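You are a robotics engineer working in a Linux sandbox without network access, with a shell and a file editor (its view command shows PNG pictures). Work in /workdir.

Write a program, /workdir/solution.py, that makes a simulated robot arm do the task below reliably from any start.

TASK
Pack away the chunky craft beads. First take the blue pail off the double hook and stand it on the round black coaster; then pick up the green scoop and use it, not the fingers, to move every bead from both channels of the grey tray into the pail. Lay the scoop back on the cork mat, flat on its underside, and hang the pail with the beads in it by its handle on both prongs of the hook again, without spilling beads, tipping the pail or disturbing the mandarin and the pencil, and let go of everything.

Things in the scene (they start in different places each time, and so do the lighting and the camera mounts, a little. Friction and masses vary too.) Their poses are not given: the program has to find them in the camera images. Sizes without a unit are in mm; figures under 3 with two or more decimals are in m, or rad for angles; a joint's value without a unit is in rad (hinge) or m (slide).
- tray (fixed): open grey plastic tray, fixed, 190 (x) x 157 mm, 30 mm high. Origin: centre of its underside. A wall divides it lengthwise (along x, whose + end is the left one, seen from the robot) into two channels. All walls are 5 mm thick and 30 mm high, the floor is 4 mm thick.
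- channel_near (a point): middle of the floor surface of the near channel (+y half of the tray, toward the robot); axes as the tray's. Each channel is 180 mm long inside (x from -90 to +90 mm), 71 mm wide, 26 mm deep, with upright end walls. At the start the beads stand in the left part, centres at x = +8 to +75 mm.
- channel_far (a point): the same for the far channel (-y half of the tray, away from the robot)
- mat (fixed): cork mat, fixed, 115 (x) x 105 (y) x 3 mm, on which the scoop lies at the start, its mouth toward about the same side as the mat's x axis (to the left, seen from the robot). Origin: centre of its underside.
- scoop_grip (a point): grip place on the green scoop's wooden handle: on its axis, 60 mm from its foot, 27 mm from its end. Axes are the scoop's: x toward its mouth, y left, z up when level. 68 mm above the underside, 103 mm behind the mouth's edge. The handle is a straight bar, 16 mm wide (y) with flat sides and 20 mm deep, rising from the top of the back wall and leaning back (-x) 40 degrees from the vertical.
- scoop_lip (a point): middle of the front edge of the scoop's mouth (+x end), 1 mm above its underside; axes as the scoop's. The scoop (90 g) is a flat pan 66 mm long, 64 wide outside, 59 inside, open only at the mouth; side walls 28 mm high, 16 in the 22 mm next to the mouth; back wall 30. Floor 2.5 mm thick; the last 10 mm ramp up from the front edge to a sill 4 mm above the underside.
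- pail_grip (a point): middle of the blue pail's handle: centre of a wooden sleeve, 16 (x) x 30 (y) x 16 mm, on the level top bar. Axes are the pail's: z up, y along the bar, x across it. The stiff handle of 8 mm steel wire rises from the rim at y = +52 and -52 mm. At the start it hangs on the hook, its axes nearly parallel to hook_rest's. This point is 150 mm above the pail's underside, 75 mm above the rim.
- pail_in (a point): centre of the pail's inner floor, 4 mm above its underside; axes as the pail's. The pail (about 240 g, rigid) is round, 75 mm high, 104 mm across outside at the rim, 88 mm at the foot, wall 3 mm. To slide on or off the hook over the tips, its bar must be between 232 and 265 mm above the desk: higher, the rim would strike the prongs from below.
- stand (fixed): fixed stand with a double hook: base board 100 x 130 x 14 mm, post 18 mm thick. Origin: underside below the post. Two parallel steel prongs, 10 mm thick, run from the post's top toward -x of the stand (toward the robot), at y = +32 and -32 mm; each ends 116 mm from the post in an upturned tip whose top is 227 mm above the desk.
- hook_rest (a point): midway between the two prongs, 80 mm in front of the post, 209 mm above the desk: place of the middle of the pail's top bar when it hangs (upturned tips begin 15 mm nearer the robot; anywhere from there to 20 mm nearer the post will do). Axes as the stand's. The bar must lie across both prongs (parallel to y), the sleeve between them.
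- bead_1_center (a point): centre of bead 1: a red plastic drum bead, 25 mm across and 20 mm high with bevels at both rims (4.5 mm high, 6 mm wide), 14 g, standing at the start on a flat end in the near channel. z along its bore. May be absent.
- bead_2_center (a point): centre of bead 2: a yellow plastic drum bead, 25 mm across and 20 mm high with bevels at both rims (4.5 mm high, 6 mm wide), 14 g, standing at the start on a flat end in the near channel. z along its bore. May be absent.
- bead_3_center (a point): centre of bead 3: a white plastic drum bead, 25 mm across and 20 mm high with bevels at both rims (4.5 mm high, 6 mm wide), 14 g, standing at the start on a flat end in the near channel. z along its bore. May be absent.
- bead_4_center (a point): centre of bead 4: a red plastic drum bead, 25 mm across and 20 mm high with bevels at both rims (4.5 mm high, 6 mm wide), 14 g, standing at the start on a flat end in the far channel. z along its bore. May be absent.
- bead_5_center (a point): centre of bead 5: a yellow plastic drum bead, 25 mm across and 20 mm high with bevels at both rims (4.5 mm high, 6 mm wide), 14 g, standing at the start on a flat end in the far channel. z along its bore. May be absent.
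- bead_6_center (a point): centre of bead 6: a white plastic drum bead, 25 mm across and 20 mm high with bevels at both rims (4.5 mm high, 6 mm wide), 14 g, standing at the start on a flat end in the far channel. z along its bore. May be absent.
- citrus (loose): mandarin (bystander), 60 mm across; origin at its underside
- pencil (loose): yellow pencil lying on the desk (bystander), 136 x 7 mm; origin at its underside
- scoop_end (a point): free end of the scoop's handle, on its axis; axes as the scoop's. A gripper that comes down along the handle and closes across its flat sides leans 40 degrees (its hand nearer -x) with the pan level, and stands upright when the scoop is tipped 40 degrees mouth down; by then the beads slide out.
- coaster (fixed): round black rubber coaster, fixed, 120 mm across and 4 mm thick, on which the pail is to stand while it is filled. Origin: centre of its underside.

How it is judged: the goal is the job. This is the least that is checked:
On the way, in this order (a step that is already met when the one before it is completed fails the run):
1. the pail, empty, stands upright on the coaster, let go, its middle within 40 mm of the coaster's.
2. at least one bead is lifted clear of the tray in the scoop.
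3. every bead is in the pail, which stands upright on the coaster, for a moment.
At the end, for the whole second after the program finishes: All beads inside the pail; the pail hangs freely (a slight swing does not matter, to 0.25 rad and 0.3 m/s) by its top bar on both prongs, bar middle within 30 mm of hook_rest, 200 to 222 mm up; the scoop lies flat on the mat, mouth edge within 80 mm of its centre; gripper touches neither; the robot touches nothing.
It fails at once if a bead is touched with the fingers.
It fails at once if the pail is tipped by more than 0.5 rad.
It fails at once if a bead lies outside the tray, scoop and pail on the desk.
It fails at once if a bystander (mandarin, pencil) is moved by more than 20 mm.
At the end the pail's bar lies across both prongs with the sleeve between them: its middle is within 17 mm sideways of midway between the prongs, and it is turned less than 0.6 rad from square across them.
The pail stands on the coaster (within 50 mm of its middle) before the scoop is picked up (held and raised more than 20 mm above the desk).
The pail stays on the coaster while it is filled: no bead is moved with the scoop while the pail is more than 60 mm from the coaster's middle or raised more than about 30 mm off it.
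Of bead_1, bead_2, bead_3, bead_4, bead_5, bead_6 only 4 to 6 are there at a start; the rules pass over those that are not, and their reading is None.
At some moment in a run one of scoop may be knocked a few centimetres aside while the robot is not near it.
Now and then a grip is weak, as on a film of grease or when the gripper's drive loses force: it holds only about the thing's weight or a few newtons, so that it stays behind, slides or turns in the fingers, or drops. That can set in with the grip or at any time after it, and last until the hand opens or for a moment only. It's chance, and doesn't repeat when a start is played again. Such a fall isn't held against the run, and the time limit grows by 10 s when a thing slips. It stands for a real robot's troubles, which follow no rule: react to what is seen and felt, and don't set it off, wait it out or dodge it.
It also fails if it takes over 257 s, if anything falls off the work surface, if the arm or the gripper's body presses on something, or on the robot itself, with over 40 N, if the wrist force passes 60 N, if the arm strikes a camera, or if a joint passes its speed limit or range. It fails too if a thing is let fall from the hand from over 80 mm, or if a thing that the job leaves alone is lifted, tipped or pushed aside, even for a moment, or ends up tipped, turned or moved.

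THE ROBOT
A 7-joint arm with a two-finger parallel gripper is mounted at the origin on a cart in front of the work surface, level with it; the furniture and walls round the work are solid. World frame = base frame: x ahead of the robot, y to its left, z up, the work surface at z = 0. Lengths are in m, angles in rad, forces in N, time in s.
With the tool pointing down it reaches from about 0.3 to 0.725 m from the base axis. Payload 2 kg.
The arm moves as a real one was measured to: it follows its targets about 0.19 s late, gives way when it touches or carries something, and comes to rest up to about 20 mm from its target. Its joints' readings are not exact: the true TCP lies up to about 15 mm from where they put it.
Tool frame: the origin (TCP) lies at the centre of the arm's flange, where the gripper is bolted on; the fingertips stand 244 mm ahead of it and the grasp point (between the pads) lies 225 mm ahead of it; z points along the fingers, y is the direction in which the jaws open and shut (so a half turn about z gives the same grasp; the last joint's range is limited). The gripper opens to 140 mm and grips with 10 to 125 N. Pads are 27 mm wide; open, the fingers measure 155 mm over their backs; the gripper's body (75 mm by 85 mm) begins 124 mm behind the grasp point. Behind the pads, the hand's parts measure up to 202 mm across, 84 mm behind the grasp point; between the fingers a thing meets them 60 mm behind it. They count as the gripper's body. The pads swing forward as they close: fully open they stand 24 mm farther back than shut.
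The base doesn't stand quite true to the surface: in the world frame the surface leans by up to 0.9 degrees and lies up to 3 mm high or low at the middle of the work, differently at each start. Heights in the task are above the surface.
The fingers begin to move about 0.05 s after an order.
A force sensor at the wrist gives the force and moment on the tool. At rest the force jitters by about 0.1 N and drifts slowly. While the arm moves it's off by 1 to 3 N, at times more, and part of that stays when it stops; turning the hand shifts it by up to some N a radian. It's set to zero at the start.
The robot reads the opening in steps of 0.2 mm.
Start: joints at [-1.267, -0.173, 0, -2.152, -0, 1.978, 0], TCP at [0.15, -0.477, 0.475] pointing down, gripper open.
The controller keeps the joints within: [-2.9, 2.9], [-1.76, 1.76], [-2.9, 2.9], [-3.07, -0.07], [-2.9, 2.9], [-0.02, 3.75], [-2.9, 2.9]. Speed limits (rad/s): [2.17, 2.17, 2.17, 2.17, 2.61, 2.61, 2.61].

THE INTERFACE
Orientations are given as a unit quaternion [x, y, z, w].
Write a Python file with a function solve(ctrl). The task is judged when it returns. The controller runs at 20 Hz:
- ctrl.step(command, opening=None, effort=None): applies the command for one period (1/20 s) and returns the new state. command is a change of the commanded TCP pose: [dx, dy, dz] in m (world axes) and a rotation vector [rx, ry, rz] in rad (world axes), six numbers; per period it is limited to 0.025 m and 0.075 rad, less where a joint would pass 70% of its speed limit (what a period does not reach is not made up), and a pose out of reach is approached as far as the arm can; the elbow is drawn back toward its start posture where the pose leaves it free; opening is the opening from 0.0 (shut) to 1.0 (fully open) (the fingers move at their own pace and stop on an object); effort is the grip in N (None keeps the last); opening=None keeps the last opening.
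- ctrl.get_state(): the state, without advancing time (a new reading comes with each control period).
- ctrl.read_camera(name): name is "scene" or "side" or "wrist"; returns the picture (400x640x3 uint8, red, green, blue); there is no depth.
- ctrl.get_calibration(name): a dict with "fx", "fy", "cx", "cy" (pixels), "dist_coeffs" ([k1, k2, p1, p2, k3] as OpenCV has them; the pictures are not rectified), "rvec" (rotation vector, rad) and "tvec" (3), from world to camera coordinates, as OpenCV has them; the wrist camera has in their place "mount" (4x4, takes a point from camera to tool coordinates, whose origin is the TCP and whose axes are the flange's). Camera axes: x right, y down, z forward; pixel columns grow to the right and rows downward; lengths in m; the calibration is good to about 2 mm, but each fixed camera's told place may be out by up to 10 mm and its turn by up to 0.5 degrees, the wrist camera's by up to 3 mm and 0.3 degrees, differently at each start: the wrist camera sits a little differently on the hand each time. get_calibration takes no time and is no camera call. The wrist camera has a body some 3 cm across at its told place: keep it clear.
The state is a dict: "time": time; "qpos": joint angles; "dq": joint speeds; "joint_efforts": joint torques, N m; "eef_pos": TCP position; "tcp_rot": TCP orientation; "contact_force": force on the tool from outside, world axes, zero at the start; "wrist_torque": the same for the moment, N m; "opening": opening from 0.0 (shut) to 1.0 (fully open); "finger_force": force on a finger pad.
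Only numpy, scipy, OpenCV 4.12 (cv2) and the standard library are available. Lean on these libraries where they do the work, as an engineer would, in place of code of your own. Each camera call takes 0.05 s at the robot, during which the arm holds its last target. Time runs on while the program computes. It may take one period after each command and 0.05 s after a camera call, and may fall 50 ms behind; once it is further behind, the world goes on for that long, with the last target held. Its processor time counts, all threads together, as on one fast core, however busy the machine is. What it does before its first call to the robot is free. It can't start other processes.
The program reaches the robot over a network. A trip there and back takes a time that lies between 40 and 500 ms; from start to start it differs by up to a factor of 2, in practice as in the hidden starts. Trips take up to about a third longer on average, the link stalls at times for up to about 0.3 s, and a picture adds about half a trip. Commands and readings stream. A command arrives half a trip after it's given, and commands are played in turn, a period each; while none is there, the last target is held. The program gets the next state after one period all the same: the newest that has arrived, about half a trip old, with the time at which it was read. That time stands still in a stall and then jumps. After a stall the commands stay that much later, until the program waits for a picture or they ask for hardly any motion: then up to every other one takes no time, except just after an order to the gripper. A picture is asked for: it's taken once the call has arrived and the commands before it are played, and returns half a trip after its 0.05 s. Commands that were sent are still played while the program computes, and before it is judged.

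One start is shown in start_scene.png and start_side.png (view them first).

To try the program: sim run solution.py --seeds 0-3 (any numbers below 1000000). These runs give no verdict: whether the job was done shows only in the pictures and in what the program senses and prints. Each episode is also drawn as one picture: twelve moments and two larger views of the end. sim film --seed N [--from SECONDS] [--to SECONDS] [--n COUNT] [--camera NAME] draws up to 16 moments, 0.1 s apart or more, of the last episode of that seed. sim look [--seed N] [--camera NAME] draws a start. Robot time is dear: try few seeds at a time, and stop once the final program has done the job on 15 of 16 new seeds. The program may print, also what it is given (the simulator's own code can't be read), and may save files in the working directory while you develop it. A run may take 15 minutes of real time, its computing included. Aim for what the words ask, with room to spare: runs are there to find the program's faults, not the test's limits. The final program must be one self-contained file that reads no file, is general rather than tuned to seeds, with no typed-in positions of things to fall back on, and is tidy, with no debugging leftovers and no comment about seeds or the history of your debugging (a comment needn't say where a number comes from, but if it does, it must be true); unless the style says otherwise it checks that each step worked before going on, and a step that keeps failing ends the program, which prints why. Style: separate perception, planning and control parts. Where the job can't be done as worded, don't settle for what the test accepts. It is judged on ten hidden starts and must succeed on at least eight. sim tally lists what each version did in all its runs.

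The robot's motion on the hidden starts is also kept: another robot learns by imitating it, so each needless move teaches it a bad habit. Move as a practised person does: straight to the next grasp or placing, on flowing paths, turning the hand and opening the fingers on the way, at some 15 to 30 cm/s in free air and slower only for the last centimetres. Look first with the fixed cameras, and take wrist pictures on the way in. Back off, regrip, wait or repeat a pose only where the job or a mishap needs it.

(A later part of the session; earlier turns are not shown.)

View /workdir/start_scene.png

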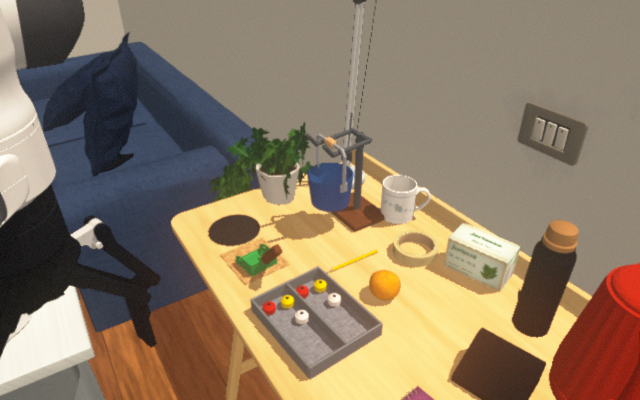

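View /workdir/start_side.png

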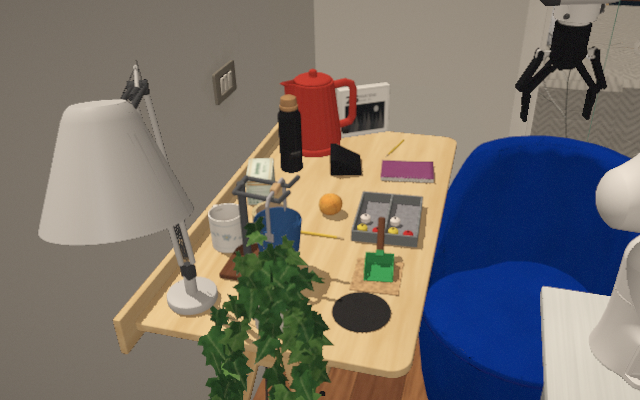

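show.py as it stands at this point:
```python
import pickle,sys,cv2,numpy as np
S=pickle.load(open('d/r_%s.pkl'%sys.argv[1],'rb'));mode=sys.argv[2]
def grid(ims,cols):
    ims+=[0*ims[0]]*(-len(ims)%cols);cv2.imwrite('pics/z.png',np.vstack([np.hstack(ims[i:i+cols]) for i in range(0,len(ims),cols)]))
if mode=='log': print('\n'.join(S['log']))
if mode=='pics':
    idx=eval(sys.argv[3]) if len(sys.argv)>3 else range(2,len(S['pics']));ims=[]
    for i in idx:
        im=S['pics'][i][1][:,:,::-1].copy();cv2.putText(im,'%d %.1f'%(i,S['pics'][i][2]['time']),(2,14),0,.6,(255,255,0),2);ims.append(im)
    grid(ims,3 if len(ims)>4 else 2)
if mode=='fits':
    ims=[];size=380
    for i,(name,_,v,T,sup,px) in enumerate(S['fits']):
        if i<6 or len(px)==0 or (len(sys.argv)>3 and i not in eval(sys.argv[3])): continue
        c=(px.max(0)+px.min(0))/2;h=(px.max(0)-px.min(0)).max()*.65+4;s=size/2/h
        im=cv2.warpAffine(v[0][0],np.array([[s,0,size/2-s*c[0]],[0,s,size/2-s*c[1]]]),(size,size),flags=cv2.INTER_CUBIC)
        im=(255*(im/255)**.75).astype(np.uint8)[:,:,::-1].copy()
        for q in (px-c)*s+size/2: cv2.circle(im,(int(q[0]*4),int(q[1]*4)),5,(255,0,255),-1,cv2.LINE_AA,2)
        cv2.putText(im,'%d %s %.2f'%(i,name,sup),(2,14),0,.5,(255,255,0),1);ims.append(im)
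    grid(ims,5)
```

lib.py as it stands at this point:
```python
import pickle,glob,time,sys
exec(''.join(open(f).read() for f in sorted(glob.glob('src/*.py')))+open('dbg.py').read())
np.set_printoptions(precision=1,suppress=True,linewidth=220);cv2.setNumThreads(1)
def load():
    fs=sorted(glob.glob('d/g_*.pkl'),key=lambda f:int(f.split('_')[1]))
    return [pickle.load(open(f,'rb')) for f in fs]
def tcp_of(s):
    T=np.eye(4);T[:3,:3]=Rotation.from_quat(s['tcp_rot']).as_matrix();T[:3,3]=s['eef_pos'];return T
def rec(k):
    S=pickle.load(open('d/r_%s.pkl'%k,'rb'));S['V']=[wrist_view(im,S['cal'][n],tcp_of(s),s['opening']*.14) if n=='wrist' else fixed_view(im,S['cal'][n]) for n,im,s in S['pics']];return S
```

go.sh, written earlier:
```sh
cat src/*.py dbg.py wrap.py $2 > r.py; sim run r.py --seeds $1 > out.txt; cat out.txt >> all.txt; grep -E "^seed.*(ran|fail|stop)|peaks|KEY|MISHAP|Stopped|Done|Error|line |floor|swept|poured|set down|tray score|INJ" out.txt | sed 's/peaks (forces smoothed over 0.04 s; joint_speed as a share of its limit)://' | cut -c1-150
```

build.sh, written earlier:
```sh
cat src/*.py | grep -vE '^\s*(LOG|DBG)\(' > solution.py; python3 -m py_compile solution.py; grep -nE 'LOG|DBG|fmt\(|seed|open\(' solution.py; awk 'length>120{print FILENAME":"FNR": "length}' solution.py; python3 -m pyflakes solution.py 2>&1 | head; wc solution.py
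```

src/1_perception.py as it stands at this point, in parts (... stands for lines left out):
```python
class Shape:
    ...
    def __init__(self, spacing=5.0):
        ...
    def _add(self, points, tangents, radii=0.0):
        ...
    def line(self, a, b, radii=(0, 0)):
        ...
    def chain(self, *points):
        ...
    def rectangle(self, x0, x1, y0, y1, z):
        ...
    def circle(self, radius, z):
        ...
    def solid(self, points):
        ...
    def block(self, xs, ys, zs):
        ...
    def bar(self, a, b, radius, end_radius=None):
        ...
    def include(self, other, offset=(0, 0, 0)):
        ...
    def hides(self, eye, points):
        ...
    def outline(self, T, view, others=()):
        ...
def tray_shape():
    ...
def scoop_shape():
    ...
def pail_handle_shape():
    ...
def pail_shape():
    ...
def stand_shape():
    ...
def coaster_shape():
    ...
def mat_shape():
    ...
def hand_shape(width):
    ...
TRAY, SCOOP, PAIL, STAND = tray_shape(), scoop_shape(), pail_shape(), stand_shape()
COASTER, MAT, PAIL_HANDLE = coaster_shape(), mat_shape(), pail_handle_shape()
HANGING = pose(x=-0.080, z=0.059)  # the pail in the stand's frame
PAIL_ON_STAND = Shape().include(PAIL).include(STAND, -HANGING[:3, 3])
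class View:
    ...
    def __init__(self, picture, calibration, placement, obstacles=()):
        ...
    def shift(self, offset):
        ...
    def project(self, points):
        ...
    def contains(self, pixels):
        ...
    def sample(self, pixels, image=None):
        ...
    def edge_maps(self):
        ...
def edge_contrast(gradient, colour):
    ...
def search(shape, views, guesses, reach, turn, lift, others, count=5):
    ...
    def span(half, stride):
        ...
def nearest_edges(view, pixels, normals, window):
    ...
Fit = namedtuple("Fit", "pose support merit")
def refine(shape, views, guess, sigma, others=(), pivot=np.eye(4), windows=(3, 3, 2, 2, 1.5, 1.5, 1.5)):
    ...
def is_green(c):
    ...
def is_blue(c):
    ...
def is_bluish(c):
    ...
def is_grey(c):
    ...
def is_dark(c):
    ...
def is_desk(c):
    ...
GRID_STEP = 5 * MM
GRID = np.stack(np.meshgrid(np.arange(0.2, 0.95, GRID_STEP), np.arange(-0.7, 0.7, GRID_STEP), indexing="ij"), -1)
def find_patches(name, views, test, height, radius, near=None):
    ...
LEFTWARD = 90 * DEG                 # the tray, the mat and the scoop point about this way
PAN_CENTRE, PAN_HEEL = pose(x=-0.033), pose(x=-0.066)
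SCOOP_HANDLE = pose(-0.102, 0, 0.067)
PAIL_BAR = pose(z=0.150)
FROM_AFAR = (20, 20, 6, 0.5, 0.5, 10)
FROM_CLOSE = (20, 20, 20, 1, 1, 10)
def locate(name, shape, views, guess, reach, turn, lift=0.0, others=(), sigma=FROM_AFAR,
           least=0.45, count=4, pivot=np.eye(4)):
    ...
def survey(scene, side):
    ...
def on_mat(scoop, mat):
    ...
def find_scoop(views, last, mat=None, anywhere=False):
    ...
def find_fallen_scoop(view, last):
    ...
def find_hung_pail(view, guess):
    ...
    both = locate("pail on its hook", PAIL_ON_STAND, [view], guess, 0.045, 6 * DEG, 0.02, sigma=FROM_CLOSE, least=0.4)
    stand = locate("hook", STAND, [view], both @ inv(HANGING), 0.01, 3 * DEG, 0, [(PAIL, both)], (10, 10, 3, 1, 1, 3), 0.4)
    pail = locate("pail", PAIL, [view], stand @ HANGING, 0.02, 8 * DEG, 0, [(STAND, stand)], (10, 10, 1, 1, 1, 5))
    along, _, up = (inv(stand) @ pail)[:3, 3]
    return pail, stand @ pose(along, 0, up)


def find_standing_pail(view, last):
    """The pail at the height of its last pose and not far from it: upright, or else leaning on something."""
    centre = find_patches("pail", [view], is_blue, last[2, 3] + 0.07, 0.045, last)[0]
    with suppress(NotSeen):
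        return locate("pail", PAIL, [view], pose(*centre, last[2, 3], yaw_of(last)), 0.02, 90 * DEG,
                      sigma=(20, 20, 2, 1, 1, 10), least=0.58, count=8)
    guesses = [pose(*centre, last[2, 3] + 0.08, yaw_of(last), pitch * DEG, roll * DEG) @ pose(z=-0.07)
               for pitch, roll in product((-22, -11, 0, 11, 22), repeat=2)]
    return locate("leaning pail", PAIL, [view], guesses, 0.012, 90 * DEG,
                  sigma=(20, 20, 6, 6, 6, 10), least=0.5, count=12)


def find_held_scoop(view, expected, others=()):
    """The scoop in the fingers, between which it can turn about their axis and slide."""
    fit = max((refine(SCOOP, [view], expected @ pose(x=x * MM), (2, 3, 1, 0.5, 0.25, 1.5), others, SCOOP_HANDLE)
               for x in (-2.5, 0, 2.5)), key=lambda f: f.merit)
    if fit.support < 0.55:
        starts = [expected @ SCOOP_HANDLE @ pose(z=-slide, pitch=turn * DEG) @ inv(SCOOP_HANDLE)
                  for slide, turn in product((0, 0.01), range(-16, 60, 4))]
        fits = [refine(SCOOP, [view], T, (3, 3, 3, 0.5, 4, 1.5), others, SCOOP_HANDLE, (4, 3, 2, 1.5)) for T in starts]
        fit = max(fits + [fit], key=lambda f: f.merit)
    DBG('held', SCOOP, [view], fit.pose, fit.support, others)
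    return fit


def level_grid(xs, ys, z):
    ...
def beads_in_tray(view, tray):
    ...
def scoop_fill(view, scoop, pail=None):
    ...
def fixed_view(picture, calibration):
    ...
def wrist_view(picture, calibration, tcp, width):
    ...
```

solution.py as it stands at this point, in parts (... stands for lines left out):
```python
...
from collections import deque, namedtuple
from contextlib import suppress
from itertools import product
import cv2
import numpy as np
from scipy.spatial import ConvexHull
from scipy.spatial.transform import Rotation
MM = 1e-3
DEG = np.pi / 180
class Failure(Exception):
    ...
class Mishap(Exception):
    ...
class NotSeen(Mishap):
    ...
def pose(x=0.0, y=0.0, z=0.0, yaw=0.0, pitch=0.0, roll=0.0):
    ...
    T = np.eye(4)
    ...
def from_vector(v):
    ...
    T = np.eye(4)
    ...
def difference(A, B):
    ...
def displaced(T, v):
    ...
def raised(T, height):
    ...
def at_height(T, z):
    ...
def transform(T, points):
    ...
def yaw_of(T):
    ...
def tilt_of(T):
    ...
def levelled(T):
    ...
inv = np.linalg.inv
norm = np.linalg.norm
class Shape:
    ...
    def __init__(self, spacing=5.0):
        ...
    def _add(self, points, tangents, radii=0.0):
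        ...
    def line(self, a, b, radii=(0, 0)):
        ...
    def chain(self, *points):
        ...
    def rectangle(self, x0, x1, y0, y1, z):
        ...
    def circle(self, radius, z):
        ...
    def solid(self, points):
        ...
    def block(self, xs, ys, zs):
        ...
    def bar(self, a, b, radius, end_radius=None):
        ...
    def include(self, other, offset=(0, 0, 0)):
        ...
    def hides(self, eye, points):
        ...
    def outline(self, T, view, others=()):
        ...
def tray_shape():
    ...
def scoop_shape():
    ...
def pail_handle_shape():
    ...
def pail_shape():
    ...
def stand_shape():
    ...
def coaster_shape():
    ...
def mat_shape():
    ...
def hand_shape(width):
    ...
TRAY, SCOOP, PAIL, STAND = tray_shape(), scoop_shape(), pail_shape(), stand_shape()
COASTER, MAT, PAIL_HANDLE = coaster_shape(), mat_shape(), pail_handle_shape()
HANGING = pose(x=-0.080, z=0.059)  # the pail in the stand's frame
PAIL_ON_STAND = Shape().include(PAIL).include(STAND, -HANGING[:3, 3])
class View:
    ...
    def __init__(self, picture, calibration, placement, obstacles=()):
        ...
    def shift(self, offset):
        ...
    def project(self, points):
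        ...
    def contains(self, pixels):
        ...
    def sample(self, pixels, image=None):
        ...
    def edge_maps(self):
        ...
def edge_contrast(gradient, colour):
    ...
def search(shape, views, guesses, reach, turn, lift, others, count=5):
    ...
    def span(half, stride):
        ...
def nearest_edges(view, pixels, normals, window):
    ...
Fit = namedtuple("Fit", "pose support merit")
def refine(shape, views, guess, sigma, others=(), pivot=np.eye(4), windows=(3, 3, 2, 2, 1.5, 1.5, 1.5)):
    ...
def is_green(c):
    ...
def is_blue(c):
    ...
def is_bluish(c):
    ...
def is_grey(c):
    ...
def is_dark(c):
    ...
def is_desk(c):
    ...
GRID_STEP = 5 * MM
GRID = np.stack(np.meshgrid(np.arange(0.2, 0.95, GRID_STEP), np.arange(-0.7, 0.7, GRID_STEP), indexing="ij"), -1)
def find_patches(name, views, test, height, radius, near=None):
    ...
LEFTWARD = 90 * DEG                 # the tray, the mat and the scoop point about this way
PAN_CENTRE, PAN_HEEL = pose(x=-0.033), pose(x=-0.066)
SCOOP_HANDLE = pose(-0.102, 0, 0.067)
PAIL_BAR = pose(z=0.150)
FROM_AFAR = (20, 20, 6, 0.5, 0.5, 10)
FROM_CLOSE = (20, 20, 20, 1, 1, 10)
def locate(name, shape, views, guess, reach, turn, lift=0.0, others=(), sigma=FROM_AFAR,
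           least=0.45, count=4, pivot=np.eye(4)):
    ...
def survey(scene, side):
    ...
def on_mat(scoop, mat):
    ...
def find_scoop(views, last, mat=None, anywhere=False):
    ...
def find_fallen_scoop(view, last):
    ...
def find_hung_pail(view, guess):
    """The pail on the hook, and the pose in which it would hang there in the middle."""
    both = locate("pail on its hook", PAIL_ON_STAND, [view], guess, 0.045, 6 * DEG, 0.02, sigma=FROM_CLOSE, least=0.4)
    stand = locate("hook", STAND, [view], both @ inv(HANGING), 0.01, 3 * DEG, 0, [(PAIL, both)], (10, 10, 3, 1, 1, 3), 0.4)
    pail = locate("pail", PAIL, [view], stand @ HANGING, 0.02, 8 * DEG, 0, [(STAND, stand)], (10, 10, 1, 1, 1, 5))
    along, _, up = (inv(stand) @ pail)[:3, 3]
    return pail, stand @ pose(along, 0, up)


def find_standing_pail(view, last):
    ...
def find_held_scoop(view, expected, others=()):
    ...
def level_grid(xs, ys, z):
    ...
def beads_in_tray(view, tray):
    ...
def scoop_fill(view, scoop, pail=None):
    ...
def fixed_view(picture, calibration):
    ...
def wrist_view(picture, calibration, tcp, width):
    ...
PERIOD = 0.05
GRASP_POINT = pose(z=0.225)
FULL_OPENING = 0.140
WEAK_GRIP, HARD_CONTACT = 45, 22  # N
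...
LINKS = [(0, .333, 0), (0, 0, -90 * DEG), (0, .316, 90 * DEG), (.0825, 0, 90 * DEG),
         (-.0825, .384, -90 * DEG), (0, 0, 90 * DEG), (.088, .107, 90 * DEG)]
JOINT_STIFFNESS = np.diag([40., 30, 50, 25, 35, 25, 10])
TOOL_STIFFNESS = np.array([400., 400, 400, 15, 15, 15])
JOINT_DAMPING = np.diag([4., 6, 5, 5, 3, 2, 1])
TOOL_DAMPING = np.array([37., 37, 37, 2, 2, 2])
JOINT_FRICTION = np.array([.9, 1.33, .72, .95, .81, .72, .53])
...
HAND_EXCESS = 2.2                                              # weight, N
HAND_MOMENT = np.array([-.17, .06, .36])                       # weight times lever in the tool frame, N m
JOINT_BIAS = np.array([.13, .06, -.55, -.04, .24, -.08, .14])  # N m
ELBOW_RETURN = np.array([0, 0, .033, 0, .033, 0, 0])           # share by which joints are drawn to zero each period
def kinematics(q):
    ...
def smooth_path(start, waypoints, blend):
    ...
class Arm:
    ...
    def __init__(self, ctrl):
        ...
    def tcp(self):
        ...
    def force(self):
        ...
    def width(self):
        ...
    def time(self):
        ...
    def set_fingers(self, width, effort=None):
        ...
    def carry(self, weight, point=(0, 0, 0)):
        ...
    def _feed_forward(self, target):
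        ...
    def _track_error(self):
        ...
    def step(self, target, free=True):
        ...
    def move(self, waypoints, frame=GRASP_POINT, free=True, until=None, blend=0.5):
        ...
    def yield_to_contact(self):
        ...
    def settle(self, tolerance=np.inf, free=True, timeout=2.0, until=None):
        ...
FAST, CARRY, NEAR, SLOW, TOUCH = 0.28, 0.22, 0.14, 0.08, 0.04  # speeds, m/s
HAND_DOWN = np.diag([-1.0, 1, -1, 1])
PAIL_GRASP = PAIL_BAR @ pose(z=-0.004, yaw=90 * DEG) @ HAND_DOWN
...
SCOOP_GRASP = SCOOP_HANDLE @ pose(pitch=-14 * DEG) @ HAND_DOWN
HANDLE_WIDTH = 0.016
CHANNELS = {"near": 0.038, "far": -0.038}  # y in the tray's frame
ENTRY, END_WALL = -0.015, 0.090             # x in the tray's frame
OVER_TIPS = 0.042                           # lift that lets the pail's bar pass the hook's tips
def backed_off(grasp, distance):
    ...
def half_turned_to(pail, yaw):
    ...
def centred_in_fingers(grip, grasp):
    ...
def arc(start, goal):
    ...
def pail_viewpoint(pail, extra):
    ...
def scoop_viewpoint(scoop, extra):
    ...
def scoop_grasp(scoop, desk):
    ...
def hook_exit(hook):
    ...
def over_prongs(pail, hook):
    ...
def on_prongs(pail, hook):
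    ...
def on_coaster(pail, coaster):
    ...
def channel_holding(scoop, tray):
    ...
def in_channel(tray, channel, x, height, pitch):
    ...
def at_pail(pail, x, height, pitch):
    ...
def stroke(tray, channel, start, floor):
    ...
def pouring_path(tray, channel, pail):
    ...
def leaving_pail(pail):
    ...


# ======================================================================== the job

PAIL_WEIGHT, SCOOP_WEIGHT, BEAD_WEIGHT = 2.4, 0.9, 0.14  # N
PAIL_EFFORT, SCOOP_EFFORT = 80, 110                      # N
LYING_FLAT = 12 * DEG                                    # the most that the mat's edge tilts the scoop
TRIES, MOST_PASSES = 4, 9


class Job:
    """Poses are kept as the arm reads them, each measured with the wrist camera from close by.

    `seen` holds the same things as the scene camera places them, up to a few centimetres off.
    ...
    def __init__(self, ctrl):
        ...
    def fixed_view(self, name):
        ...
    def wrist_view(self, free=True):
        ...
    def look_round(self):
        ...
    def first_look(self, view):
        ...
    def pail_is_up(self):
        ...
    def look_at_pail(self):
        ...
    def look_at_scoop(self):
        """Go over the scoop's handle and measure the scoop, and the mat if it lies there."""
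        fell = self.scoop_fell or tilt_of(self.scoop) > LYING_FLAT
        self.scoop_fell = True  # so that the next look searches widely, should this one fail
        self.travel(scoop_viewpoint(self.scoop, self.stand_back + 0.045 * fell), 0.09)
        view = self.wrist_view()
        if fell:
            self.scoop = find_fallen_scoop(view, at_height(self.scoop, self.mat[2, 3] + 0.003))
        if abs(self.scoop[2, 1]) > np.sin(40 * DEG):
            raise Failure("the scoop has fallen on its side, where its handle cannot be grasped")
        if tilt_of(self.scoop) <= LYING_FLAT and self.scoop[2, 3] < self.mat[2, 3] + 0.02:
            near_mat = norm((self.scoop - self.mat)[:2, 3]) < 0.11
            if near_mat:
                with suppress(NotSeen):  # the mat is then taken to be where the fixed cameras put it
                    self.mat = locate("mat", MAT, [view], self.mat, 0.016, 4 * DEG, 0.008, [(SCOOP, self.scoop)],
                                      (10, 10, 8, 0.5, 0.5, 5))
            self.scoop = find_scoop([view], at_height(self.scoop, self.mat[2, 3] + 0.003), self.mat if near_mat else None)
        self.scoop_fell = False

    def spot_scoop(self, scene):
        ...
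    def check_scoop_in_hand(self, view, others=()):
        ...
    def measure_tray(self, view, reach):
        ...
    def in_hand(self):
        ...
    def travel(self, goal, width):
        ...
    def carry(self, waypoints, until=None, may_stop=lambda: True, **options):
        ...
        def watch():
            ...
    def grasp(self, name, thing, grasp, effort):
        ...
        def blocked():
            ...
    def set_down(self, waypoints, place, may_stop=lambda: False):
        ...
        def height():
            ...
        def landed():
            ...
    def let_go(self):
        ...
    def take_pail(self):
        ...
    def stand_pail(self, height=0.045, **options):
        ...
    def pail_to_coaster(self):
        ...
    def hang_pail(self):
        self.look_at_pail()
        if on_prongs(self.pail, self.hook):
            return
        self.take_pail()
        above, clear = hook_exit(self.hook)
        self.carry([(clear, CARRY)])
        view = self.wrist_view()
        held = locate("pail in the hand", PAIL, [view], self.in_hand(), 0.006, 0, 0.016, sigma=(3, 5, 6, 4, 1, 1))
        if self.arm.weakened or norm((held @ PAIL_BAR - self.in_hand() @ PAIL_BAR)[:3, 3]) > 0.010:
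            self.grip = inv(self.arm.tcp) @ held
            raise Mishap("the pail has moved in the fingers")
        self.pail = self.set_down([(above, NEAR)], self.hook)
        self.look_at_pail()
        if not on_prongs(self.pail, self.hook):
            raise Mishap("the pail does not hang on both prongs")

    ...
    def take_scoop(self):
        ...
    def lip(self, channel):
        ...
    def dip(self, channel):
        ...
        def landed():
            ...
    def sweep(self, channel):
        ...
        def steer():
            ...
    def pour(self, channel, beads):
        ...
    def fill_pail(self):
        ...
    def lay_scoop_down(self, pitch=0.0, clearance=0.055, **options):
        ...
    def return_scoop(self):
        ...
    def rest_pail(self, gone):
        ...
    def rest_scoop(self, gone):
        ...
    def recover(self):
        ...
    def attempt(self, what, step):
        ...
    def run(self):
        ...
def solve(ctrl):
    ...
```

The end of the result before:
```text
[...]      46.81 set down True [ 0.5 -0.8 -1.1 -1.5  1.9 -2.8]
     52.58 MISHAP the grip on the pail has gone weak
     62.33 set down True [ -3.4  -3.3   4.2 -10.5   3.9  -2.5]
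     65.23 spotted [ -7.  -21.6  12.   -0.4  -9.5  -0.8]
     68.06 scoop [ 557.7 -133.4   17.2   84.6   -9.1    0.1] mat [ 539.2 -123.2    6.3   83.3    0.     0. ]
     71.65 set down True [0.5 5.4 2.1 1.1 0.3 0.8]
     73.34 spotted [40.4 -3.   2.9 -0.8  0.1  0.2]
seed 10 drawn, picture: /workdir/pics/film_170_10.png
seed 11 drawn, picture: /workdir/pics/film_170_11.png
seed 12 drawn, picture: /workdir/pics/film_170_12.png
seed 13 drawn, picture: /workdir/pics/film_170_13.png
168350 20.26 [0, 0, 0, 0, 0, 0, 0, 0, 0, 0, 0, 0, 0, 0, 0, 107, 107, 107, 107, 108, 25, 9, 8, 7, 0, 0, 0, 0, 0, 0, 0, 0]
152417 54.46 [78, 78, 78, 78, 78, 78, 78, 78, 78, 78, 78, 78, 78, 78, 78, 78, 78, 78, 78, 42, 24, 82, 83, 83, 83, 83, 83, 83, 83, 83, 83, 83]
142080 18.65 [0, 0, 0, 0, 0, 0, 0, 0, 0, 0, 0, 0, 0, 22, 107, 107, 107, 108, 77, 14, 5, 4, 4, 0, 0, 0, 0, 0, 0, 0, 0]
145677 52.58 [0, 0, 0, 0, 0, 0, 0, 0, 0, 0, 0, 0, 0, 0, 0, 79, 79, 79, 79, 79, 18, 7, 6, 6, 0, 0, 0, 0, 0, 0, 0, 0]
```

```bash
cd /workdir && python3 - <<'E'
p='src/1_perception.py';s=open(p).read()
s=s.replace('''3 * DEG, 0, [(PAIL, both)], (10, 10, 3, 1, 1, 3), 0.4)''','''3 * DEG, 0, [(PAIL, both)],
                   (10, 10, 3, 1, 1, 3), 0.4)''')
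open(p,'w').write(s)
p='src/4_job.py';s=open(p).read()
s=s.replace('''            self.scoop = find_scoop([view], at_height(self.scoop, self.mat[2, 3] + 0.003), self.mat if near_mat else None)''','''            last = at_height(self.scoop, self.mat[2, 3] + 0.003)
            self.scoop = find_scoop([view], last, self.mat if near_mat else None)''')
open(p,'w').write(s)
E
sh build.sh; md5sum solution.py; sim run solution.py --seeds 300-303 | tee final.txt
```

```text
 1397  7996 64345 solution.py
d7b6e36ced64499074ad8dc0fe81e28d  solution.py
seed 300: ran (73.83 s, 4.49 s of it while the program computed)
  peaks (forces smoothed over 0.04 s; joint_speed as a share of its limit): {'wrist_N': 8.29, 'joint_speed': 0.57}
  printed:
    While trying to move the beads into the pail: the grip on the scoop has gone weak.
    While trying to hang the pail on the hook: the grip on the pail has gone weak.
    While trying to hang the pail on the hook: the grip on the pail has gone weak.
    Done.
seed 301: ran (53.05 s, 2.58 s of it while the program computed)
  peaks (forces smoothed over 0.04 s; joint_speed as a share of its limit): {'wrist_N': 9.86, 'joint_speed': 0.6}
  printed:
    While trying to hang the pail on the hook: cannot see the pail.
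    While trying to hang the pail on the hook: cannot see the pail.
    While trying to hang the pail on the hook: cannot see the pail.
    While trying to hang the pail on the hook: cannot see the pail.
    Stopped: could not hang the pail on the hook: cannot see the pail.
seed 302: ran (60.34 s, 3.91 s of it while the program computed)
  peaks (forces smoothed over 0.04 s; joint_speed as a share of its limit): {'wrist_N': 10.0, 'joint_speed': 0.52}
  printed:
    Done.
seed 303: ran (79.98 s, 4.17 s of it while the program computed)
  peaks (forces smoothed over 0.04 s; joint_speed as a share of its limit): {'wrist_N': 7.5, 'joint_speed': 0.55}
  printed:
    While trying to hang the pail on the hook: the pail has moved in the fingers.
    Done.
seed 300 drawn, picture: /workdir/pics/film_174_300.png
seed 301 drawn, picture: /workdir/pics/film_174_301.png
seed 302 drawn, picture: /workdir/pics/film_174_302.png
seed 303 drawn, picture: /workdir/pics/film_174_303.png
4 run
```

```bash
cd /workdir && sh go.sh 301; K=$(grep -oP 'KEY \K\d+' out.txt); python3 show.py $K pics; tail -8 out.txt
```

View /workdir/pics/z.png

View /workdir/pics/film_174_303.png

```text
seed 301: ran (53.73 s, 3.11 s of it while the program computed)
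   {'wrist_N': 9.53, 'joint_speed': 0.6}
    KEY 171092
     48.74 MISHAP cannot see the pail
     50.00 MISHAP cannot see the pail
     51.13 MISHAP cannot see the pail
     52.27 MISHAP cannot see the pail
    Stopped: could not hang the pail on the hook: cannot see the pail.
    While trying to hang the pail on the hook: cannot see the pail.
     51.13 MISHAP cannot see the pail
    While trying to hang the pail on the hook: cannot see the pail.
     52.27 MISHAP cannot see the pail
    Stopped: could not hang the pail on the hook: cannot see the pail.
     52.27 supports coast:0.96 coast:0.96 tray:0.63 scoop:0.88 mat:0.62 pail :0.66 pail :0.63 hook:0.78 pail:0.81 coast:0.96 pail :0.76 scoop:0.85 mat:0.71 scoop:0.74 held:0.76 tray:0.63 held:0.73 tray:0.57 pail:0.80 held:0.74 held:0.71 tray:0.65 held:0.72 tray:0.60 pail:0.81 held:0.77
seed 301 drawn, picture: /workdir/pics/film_175_301.png
1 run
```

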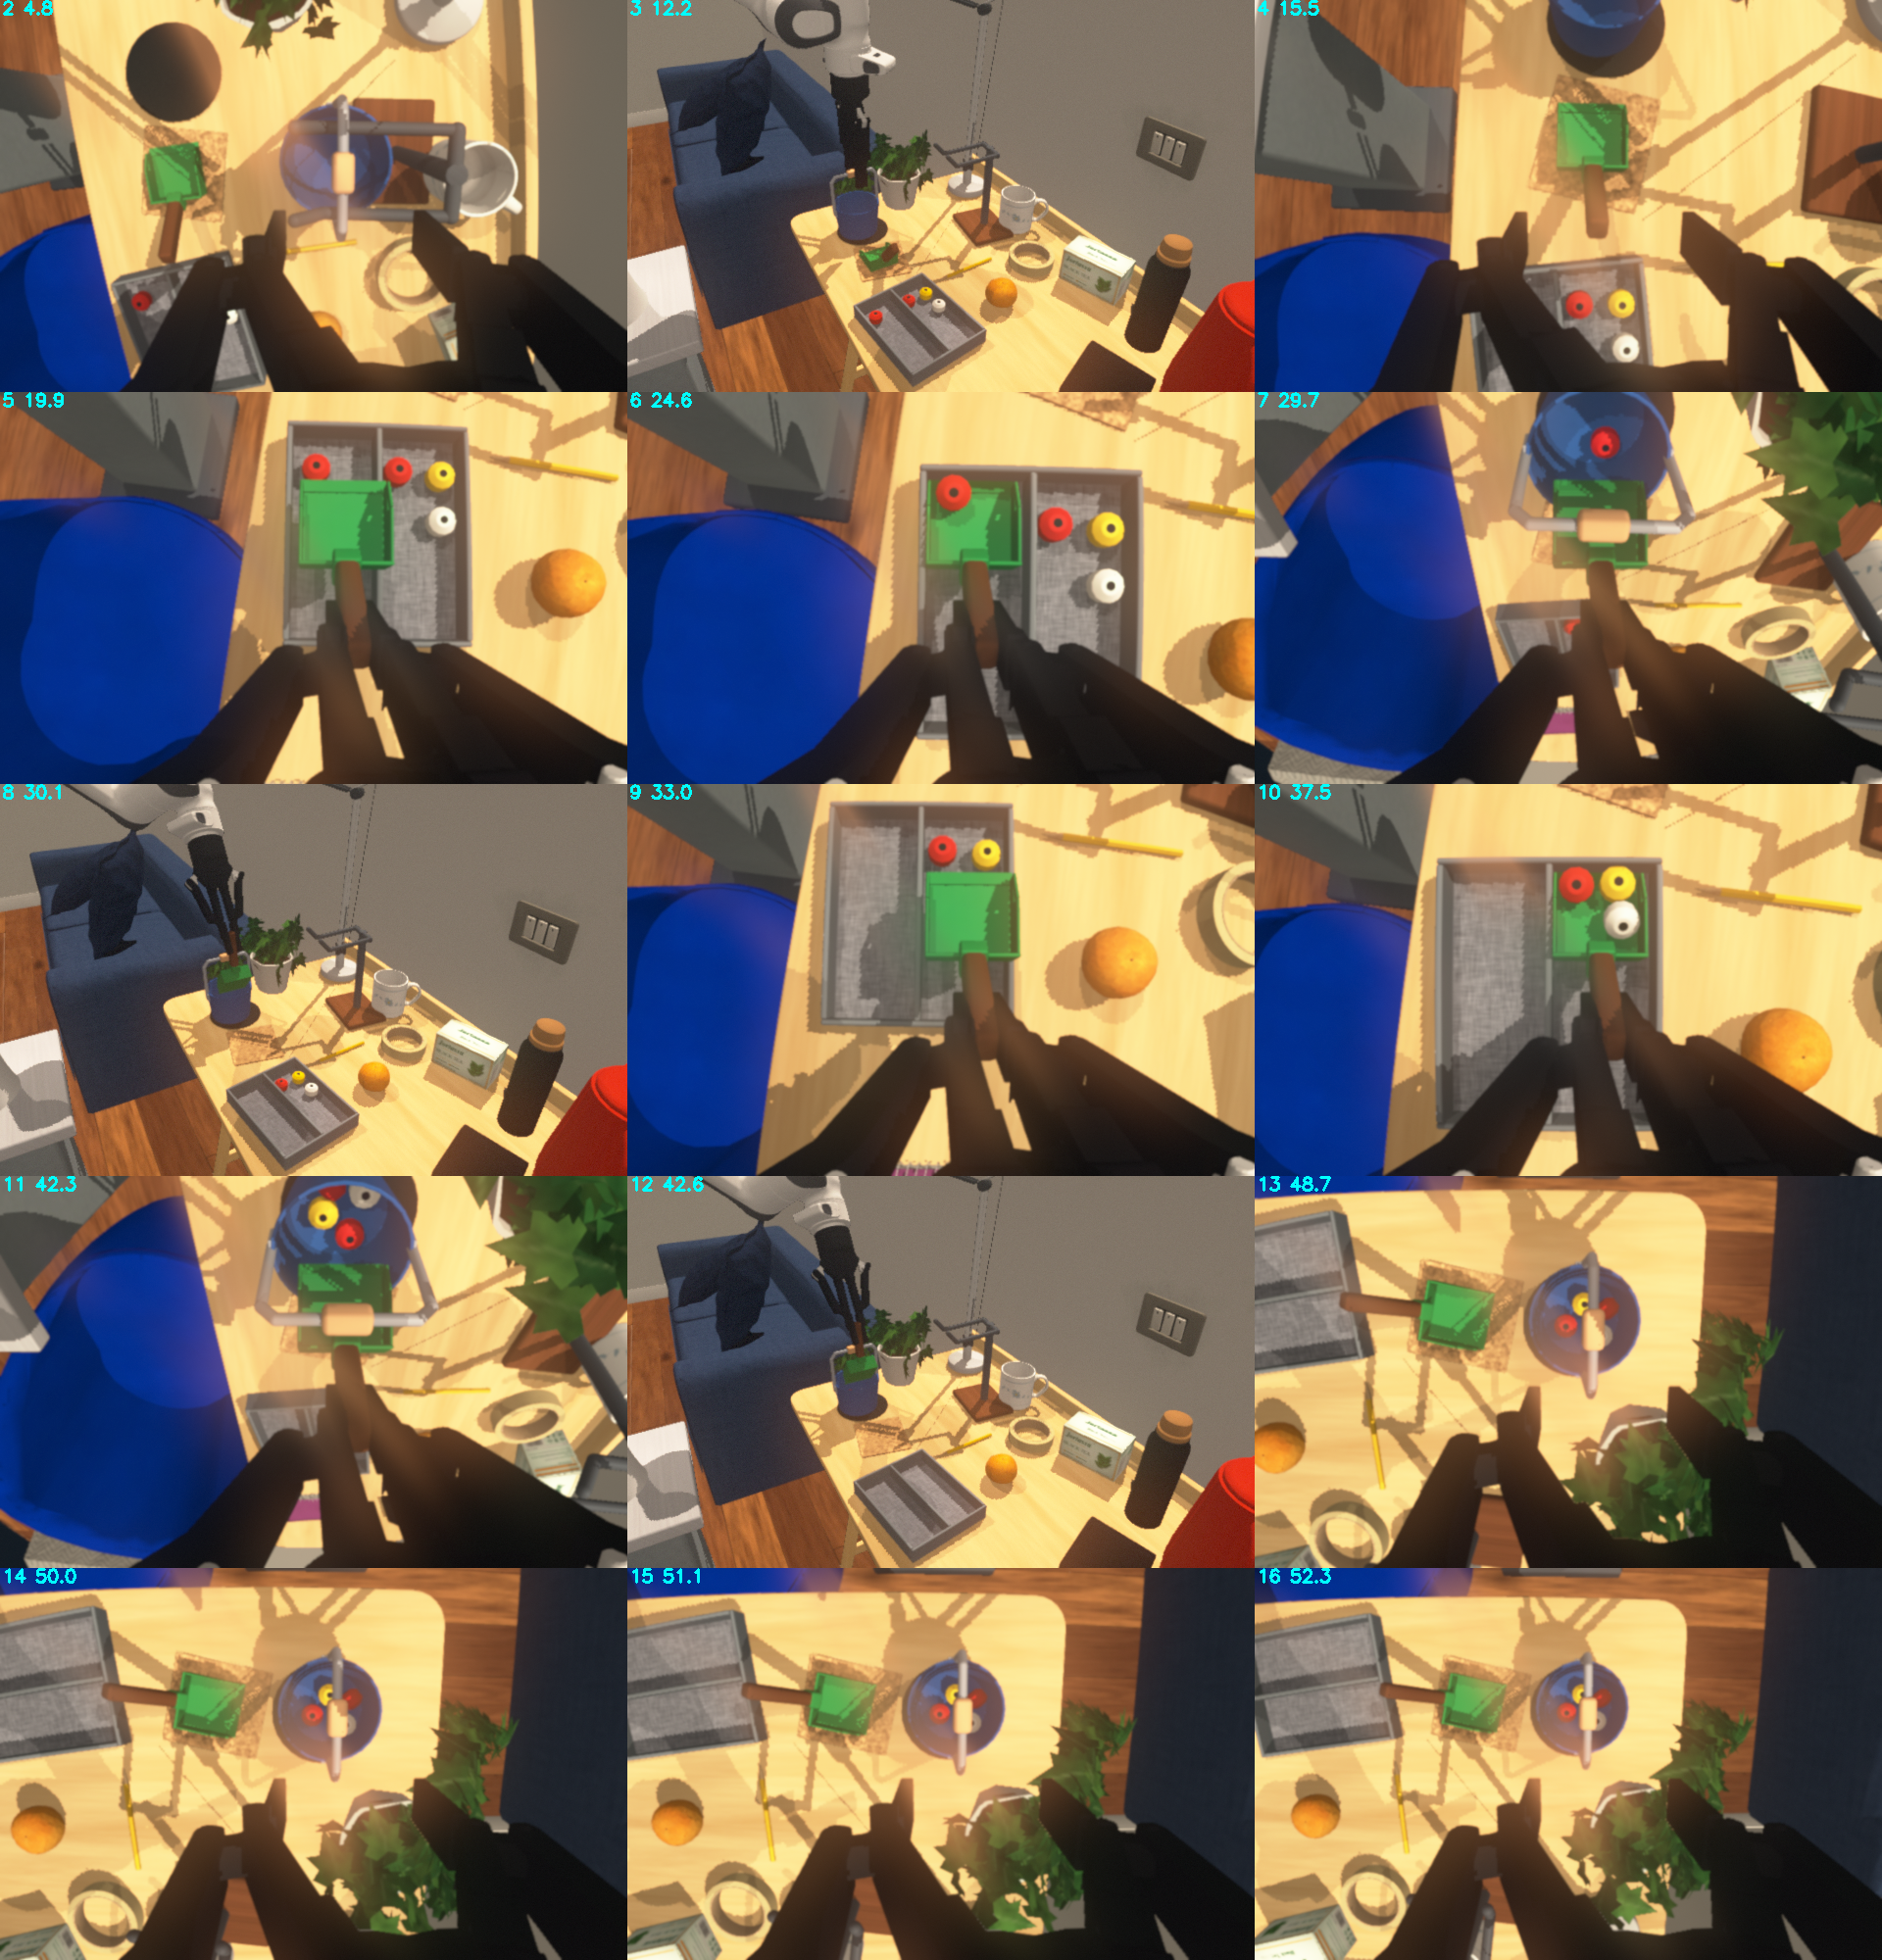

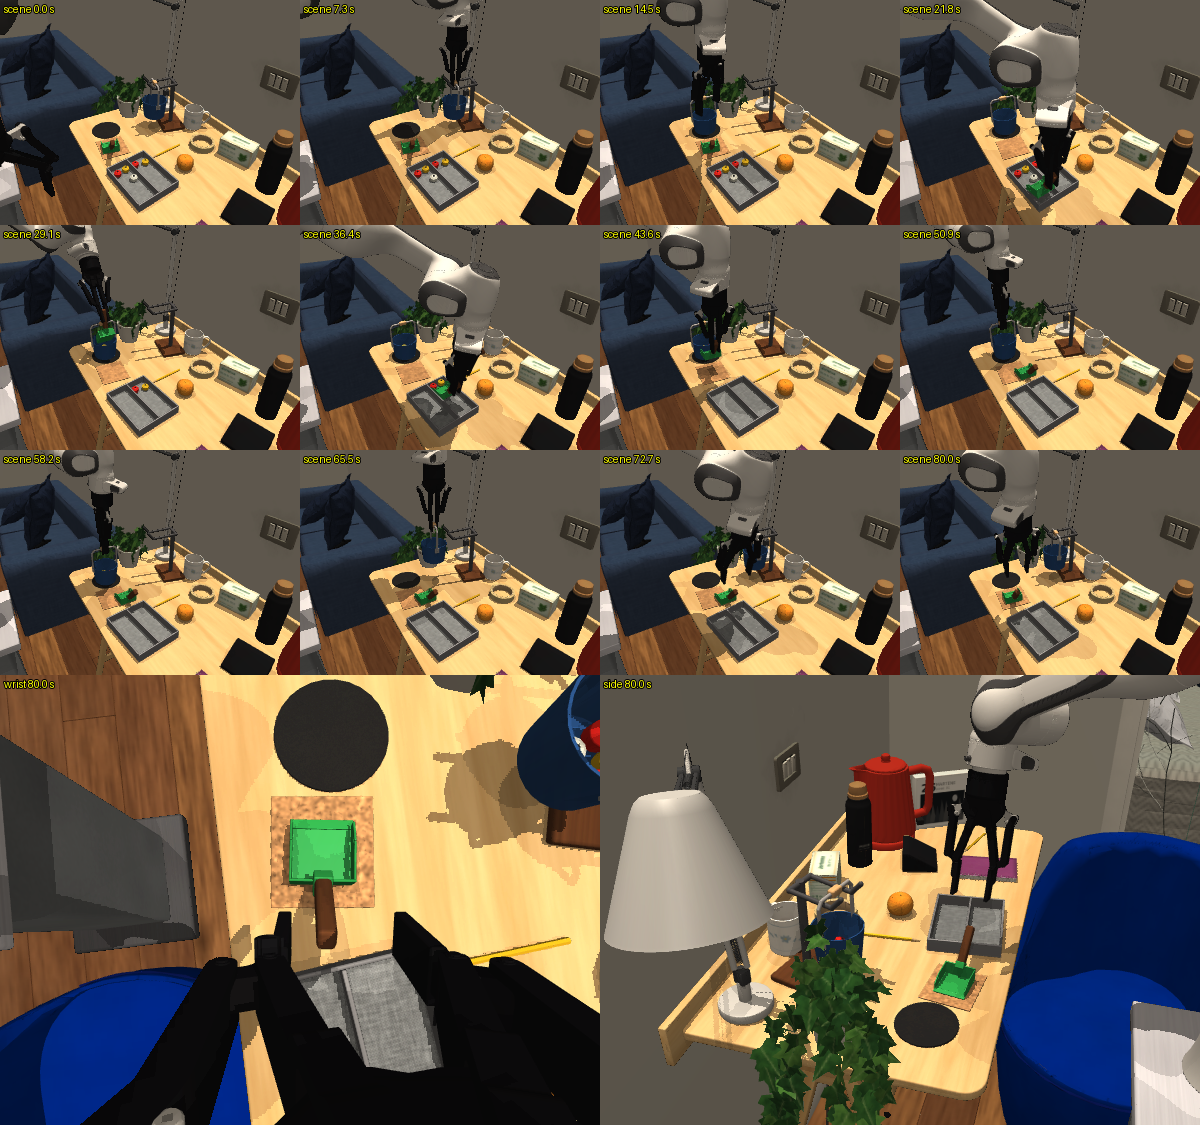

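```bash
cd /workdir && python3 - <<'E'
p='src/1_perception.py';s=open(p).read()
old=s[s.index("def find_standing_pail"):s.index("def find_held_scoop")]
new='''def find_standing_pail(view, last):
    """The pail at the height of its last pose and not far from it: upright, or else leaning on something."""
    height, yaw = last[2, 3], yaw_of(last)
    with suppress(NotSeen):
        return locate("pail", PAIL, [view], levelled(last), 0.02, 10 * DEG, sigma=(20, 20, 2, 1, 1, 10), least=0.68)
    centre = find_patches("pail", [view], is_bluish, height + 0.07, 0.045, last)[0]
    with suppress(NotSeen):
        return locate("pail", PAIL, [view], [levelled(last), pose(*centre, height, yaw)], 0.02, 90 * DEG,
                      sigma=(20, 20, 2, 1, 1, 10), least=0.58, count=8)
    guesses = [pose(*centre, height + 0.08, yaw, pitch * DEG, roll * DEG) @ pose(z=-0.07)
               for pitch, roll in product((-22, -11, 0, 11, 22), repeat=2)]
    return locate("leaning pail", PAIL, [view], guesses, 0.012, 90 * DEG,
                  sigma=(20, 20, 6, 6, 6, 10), least=0.5, count=12)


'''
s=s.replace(old,new)
open(p,'w').write(s)
E
cat > p11.py <<'E'
from lib import *
import os
for f in sorted(glob.glob('d/r_*.pkl'),key=os.path.getmtime)[-16:]:
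    S=pickle.load(open(f,'rb'))
    if 'fits' in S: print(f,[(x[0][:8],round(x[4],2)) for x in S['fits'][6:] if x[0] in('pail','leaning pail','pail in the hand','scoop')])
S=rec('171092')
for k in (13,16):
    v=S['V'][k];T=[x for x in S['fits'] if x[0]=='pail'][-1][3];n=len(FITS)
    print(fmt(T),fmt(find_standing_pail(v,T)),[x[4] for x in FITS[n:]],find_patches('p',[v],is_bluish,T[2,3]+.07,.045,T)[0]*1e3)
E
python3 p11.py | sed 's/np.float64//g'; sh go.sh 303 "" "|in hand"
```

```text
d/r_151310.pkl [('pail', (0.91)), ('scoop', (0.79)), ('scoop', (0.89)), ('pail', (0.82)), ('pail in ', (0.87)), ('pail', (0.86)), ('scoop', (0.91)), ('scoop', (0.92)), ('scoop', (0.89))]
d/r_141080.pkl [('pail', (0.89)), ('scoop', (0.83)), ('scoop', (0.85)), ('pail', (0.52)), ('pail', (0.52)), ('pail', (0.56)), ('pail in ', (0.87)), ('pail', (0.85)), ('scoop', (0.87)), ('scoop', (0.83)), ('scoop', (0.87))]
d/r_179616.pkl [('pail', (0.68)), ('scoop', (0.91)), ('scoop', (0.87)), ('scoop', (0.92)), ('scoop', (0.9)), ('scoop', (0.87))]
d/r_179332.pkl [('pail', (0.74)), ('scoop', (0.72)), ('scoop', (0.92)), ('scoop', (0.82)), ('scoop', (0.83)), ('scoop', (0.82))]
d/r_203059.pkl [('pail', (0.9)), ('scoop', (0.9)), ('scoop', (0.81))]
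d/r_206646.pkl [('pail', (0.85)), ('scoop', (0.84)), ('scoop', (0.93)), ('pail', (0.83))]
d/r_166576.pkl [('pail', (0.76)), ('pail', (0.79)), ('scoop', (0.86)), ('scoop', (0.92)), ('scoop', (0.94)), ('pail', (0.8)), ('pail', (0.83)), ('pail', (0.82)), ('pail in ', (0.86)), ('pail', (0.79)), ('scoop', (0.89))]
d/r_195528.pkl [('pail', (0.87)), ('scoop', (0.92)), ('scoop', (0.91)), ('scoop', (0.81)), ('pail', (0.73)), ('pail', (0.8)), ('scoop', (0.93)), ('pail', (0.77)), ('pail', (0.79)), ('pail', (0.78)), ('pail in ', (0.88)), ('pail', (0.82)), ('scoop', (0.9))]
d/r_179901.pkl [('pail', (0.91)), ('scoop', (0.94)), ('scoop', (0.83)), ('pail', (0.78)), ('pail', (0.75)), ('pail', (0.8)), ('pail', (0.39)), ('leaning ', (0.88)), ('pail in ', (0.84)), ('pail', (0.88)), ('scoop', (0.86)), ('scoop', (0.87)), ('scoop', (0.91))]
d/r_183832.pkl [('pail', (0.83)), ('scoop', (0.91)), ('scoop', (0.93)), ('pail', (0.78)), ('scoop', (0.91)), ('pail', (0.8)), ('pail', (0.65)), ('pail in ', (0.88)), ('pail', (0.72)), ('scoop', (0.53)), ('scoop', (0.56)), ('scoop', (0.73)), ('scoop', (0.91))]
d/r_142080.pkl [('pail', (0.9)), ('scoop', (0.85)), ('scoop', (0.86)), ('scoop', (0.94)), ('scoop', (0.93)), ('scoop', (0.92)), ('pail', (0.74)), ('pail', (0.83)), ('pail', (0.81)), ('pail in ', (0.95)), ('pail', (0.93)), ('scoop', (0.89))]
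d/r_152417.pkl [('pail', (0.86)), ('scoop', (0.88)), ('scoop', (0.88)), ('pail', (0.73)), ('pail', (0.71)), ('pail', (0.83)), ('pail', (0.72)), ('pail in ', (0.78)), ('pail', (0.86)), ('scoop', (0.85)), ('scoop', (0.84)), ('scoop', (0.84)), ('scoop', (0.92)), ('scoop', (0.86))]
d/r_168350.pkl [('pail', (0.91)), ('scoop', (0.87)), ('scoop', (0.91)), ('scoop', (0.9)), ('pail', (0.77)), ('pail', (0.78)), ('pail', (0.83)), ('pail in ', (0.85)), ('pail', (0.87)), ('scoop', (0.82)), ('scoop', (0.86)), ('scoop', (0.87)), ('scoop', (0.9)), ('scoop', (0.75))]
d/r_145677.pkl [('pail', (0.91)), ('scoop', (0.87)), ('scoop', (0.93)), ('pail', (0.77)), ('pail', (0.78)), ('pail', (0.82)), ('pail', (0.88)), ('pail in ', (0.89)), ('pail', (0.83)), ('scoop', (0.53)), ('scoop', (0.9)), ('scoop', (0.73)), ('scoop', (0.94)), ('scoop', (0.89))]
d/r_171092.pkl [('pail', (0.81)), ('scoop', (0.85)), ('scoop', (0.74)), ('pail', (0.8)), ('pail', (0.81))]
[533.7  13.5  12.1  89.3   0.3  -0.9] [530.1   7.9  10.5  89.5   1.2   0.1] [(0.7627118644067796)] [520.3  15.2]
[533.7  13.5  12.1  89.3   0.3  -0.9] [530.4   6.6  11.2  88.9   1.2   0.1] [(0.7567567567567568)] [517.1  15.7]
seed 303: ran (85.88 s, 8.0 s of it while the program computed)
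   {'wrist_N': 8.89, 'joint_speed': 0.56}
    KEY 159283
     18.21 MISHAP the grip on the scoop has gone weak
     26.29 in hand [ 3.5 -1.6 -0.3 -0.1  0.  -0. ] 0.79
     30.56 in hand [-0.1  0.6  0.3  0.2  0.  -0. ] 0.86
     38.58 in hand [-0.1 -0.7 -0.5 -0.2  0.1 -0.1] 0.74
     42.83 in hand [ 0.   0.9  0.5  0.3 -0.  -0. ] 0.78
     60.17 in hand [ 1.8 -0.7 -1.7 -0.1 -0.1 -0.5]
     70.12 MISHAP the grip on the scoop has gone weak
     75.65 MISHAP the grip on the scoop has gone weak
    Done.
```

```bash
cd /workdir && sed -i 's/^TRIES, MOST_PASSES = 4, 9/TRIES, MOST_PASSES = 6, 9/' src/4_job.py && sh build.sh; md5sum solution.py; sim run solution.py --seeds 310-315 | tee final.txt | grep -v drawn | sed 's/peaks (forces.*limit)://'
```

```text
 1400  8018 64523 solution.py
0804c0ecf59ba1a46acc3a8f31d5f3b5  solution.py
seed 310: ran (72.63 s, 4.26 s of it while the program computed)
   {'wrist_N': 10.07, 'joint_speed': 0.54}
  printed:
    While trying to hang the pail on the hook: the grip on the pail has gone weak.
    Done.
seed 311: ran (69.7 s, 4.25 s of it while the program computed)
   {'wrist_N': 8.33, 'joint_speed': 0.63}
  printed:
    Done.
seed 312: ran (61.98 s, 4.58 s of it while the program computed)
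   {'wrist_N': 9.58, 'joint_speed': 0.52}
  printed:
    Done.
seed 313: ran (73.37 s, 4.87 s of it while the program computed)
   {'wrist_N': 9.05, 'joint_speed': 0.59}
  printed:
    Done.
seed 314: ran (70.35 s, 4.56 s of it while the program computed)
   {'wrist_N': 9.31, 'joint_speed': 0.63}
  printed:
    Done.
seed 315: ran (72.83 s, 4.05 s of it while the program computed)
   {'wrist_N': 12.96, 'joint_speed': 0.62}
  printed:
    While trying to move the beads into the pail: the grip on the scoop has gone weak.
    While trying to hang the pail on the hook: the grip on the pail has gone weak.
    Done.
6 run
```

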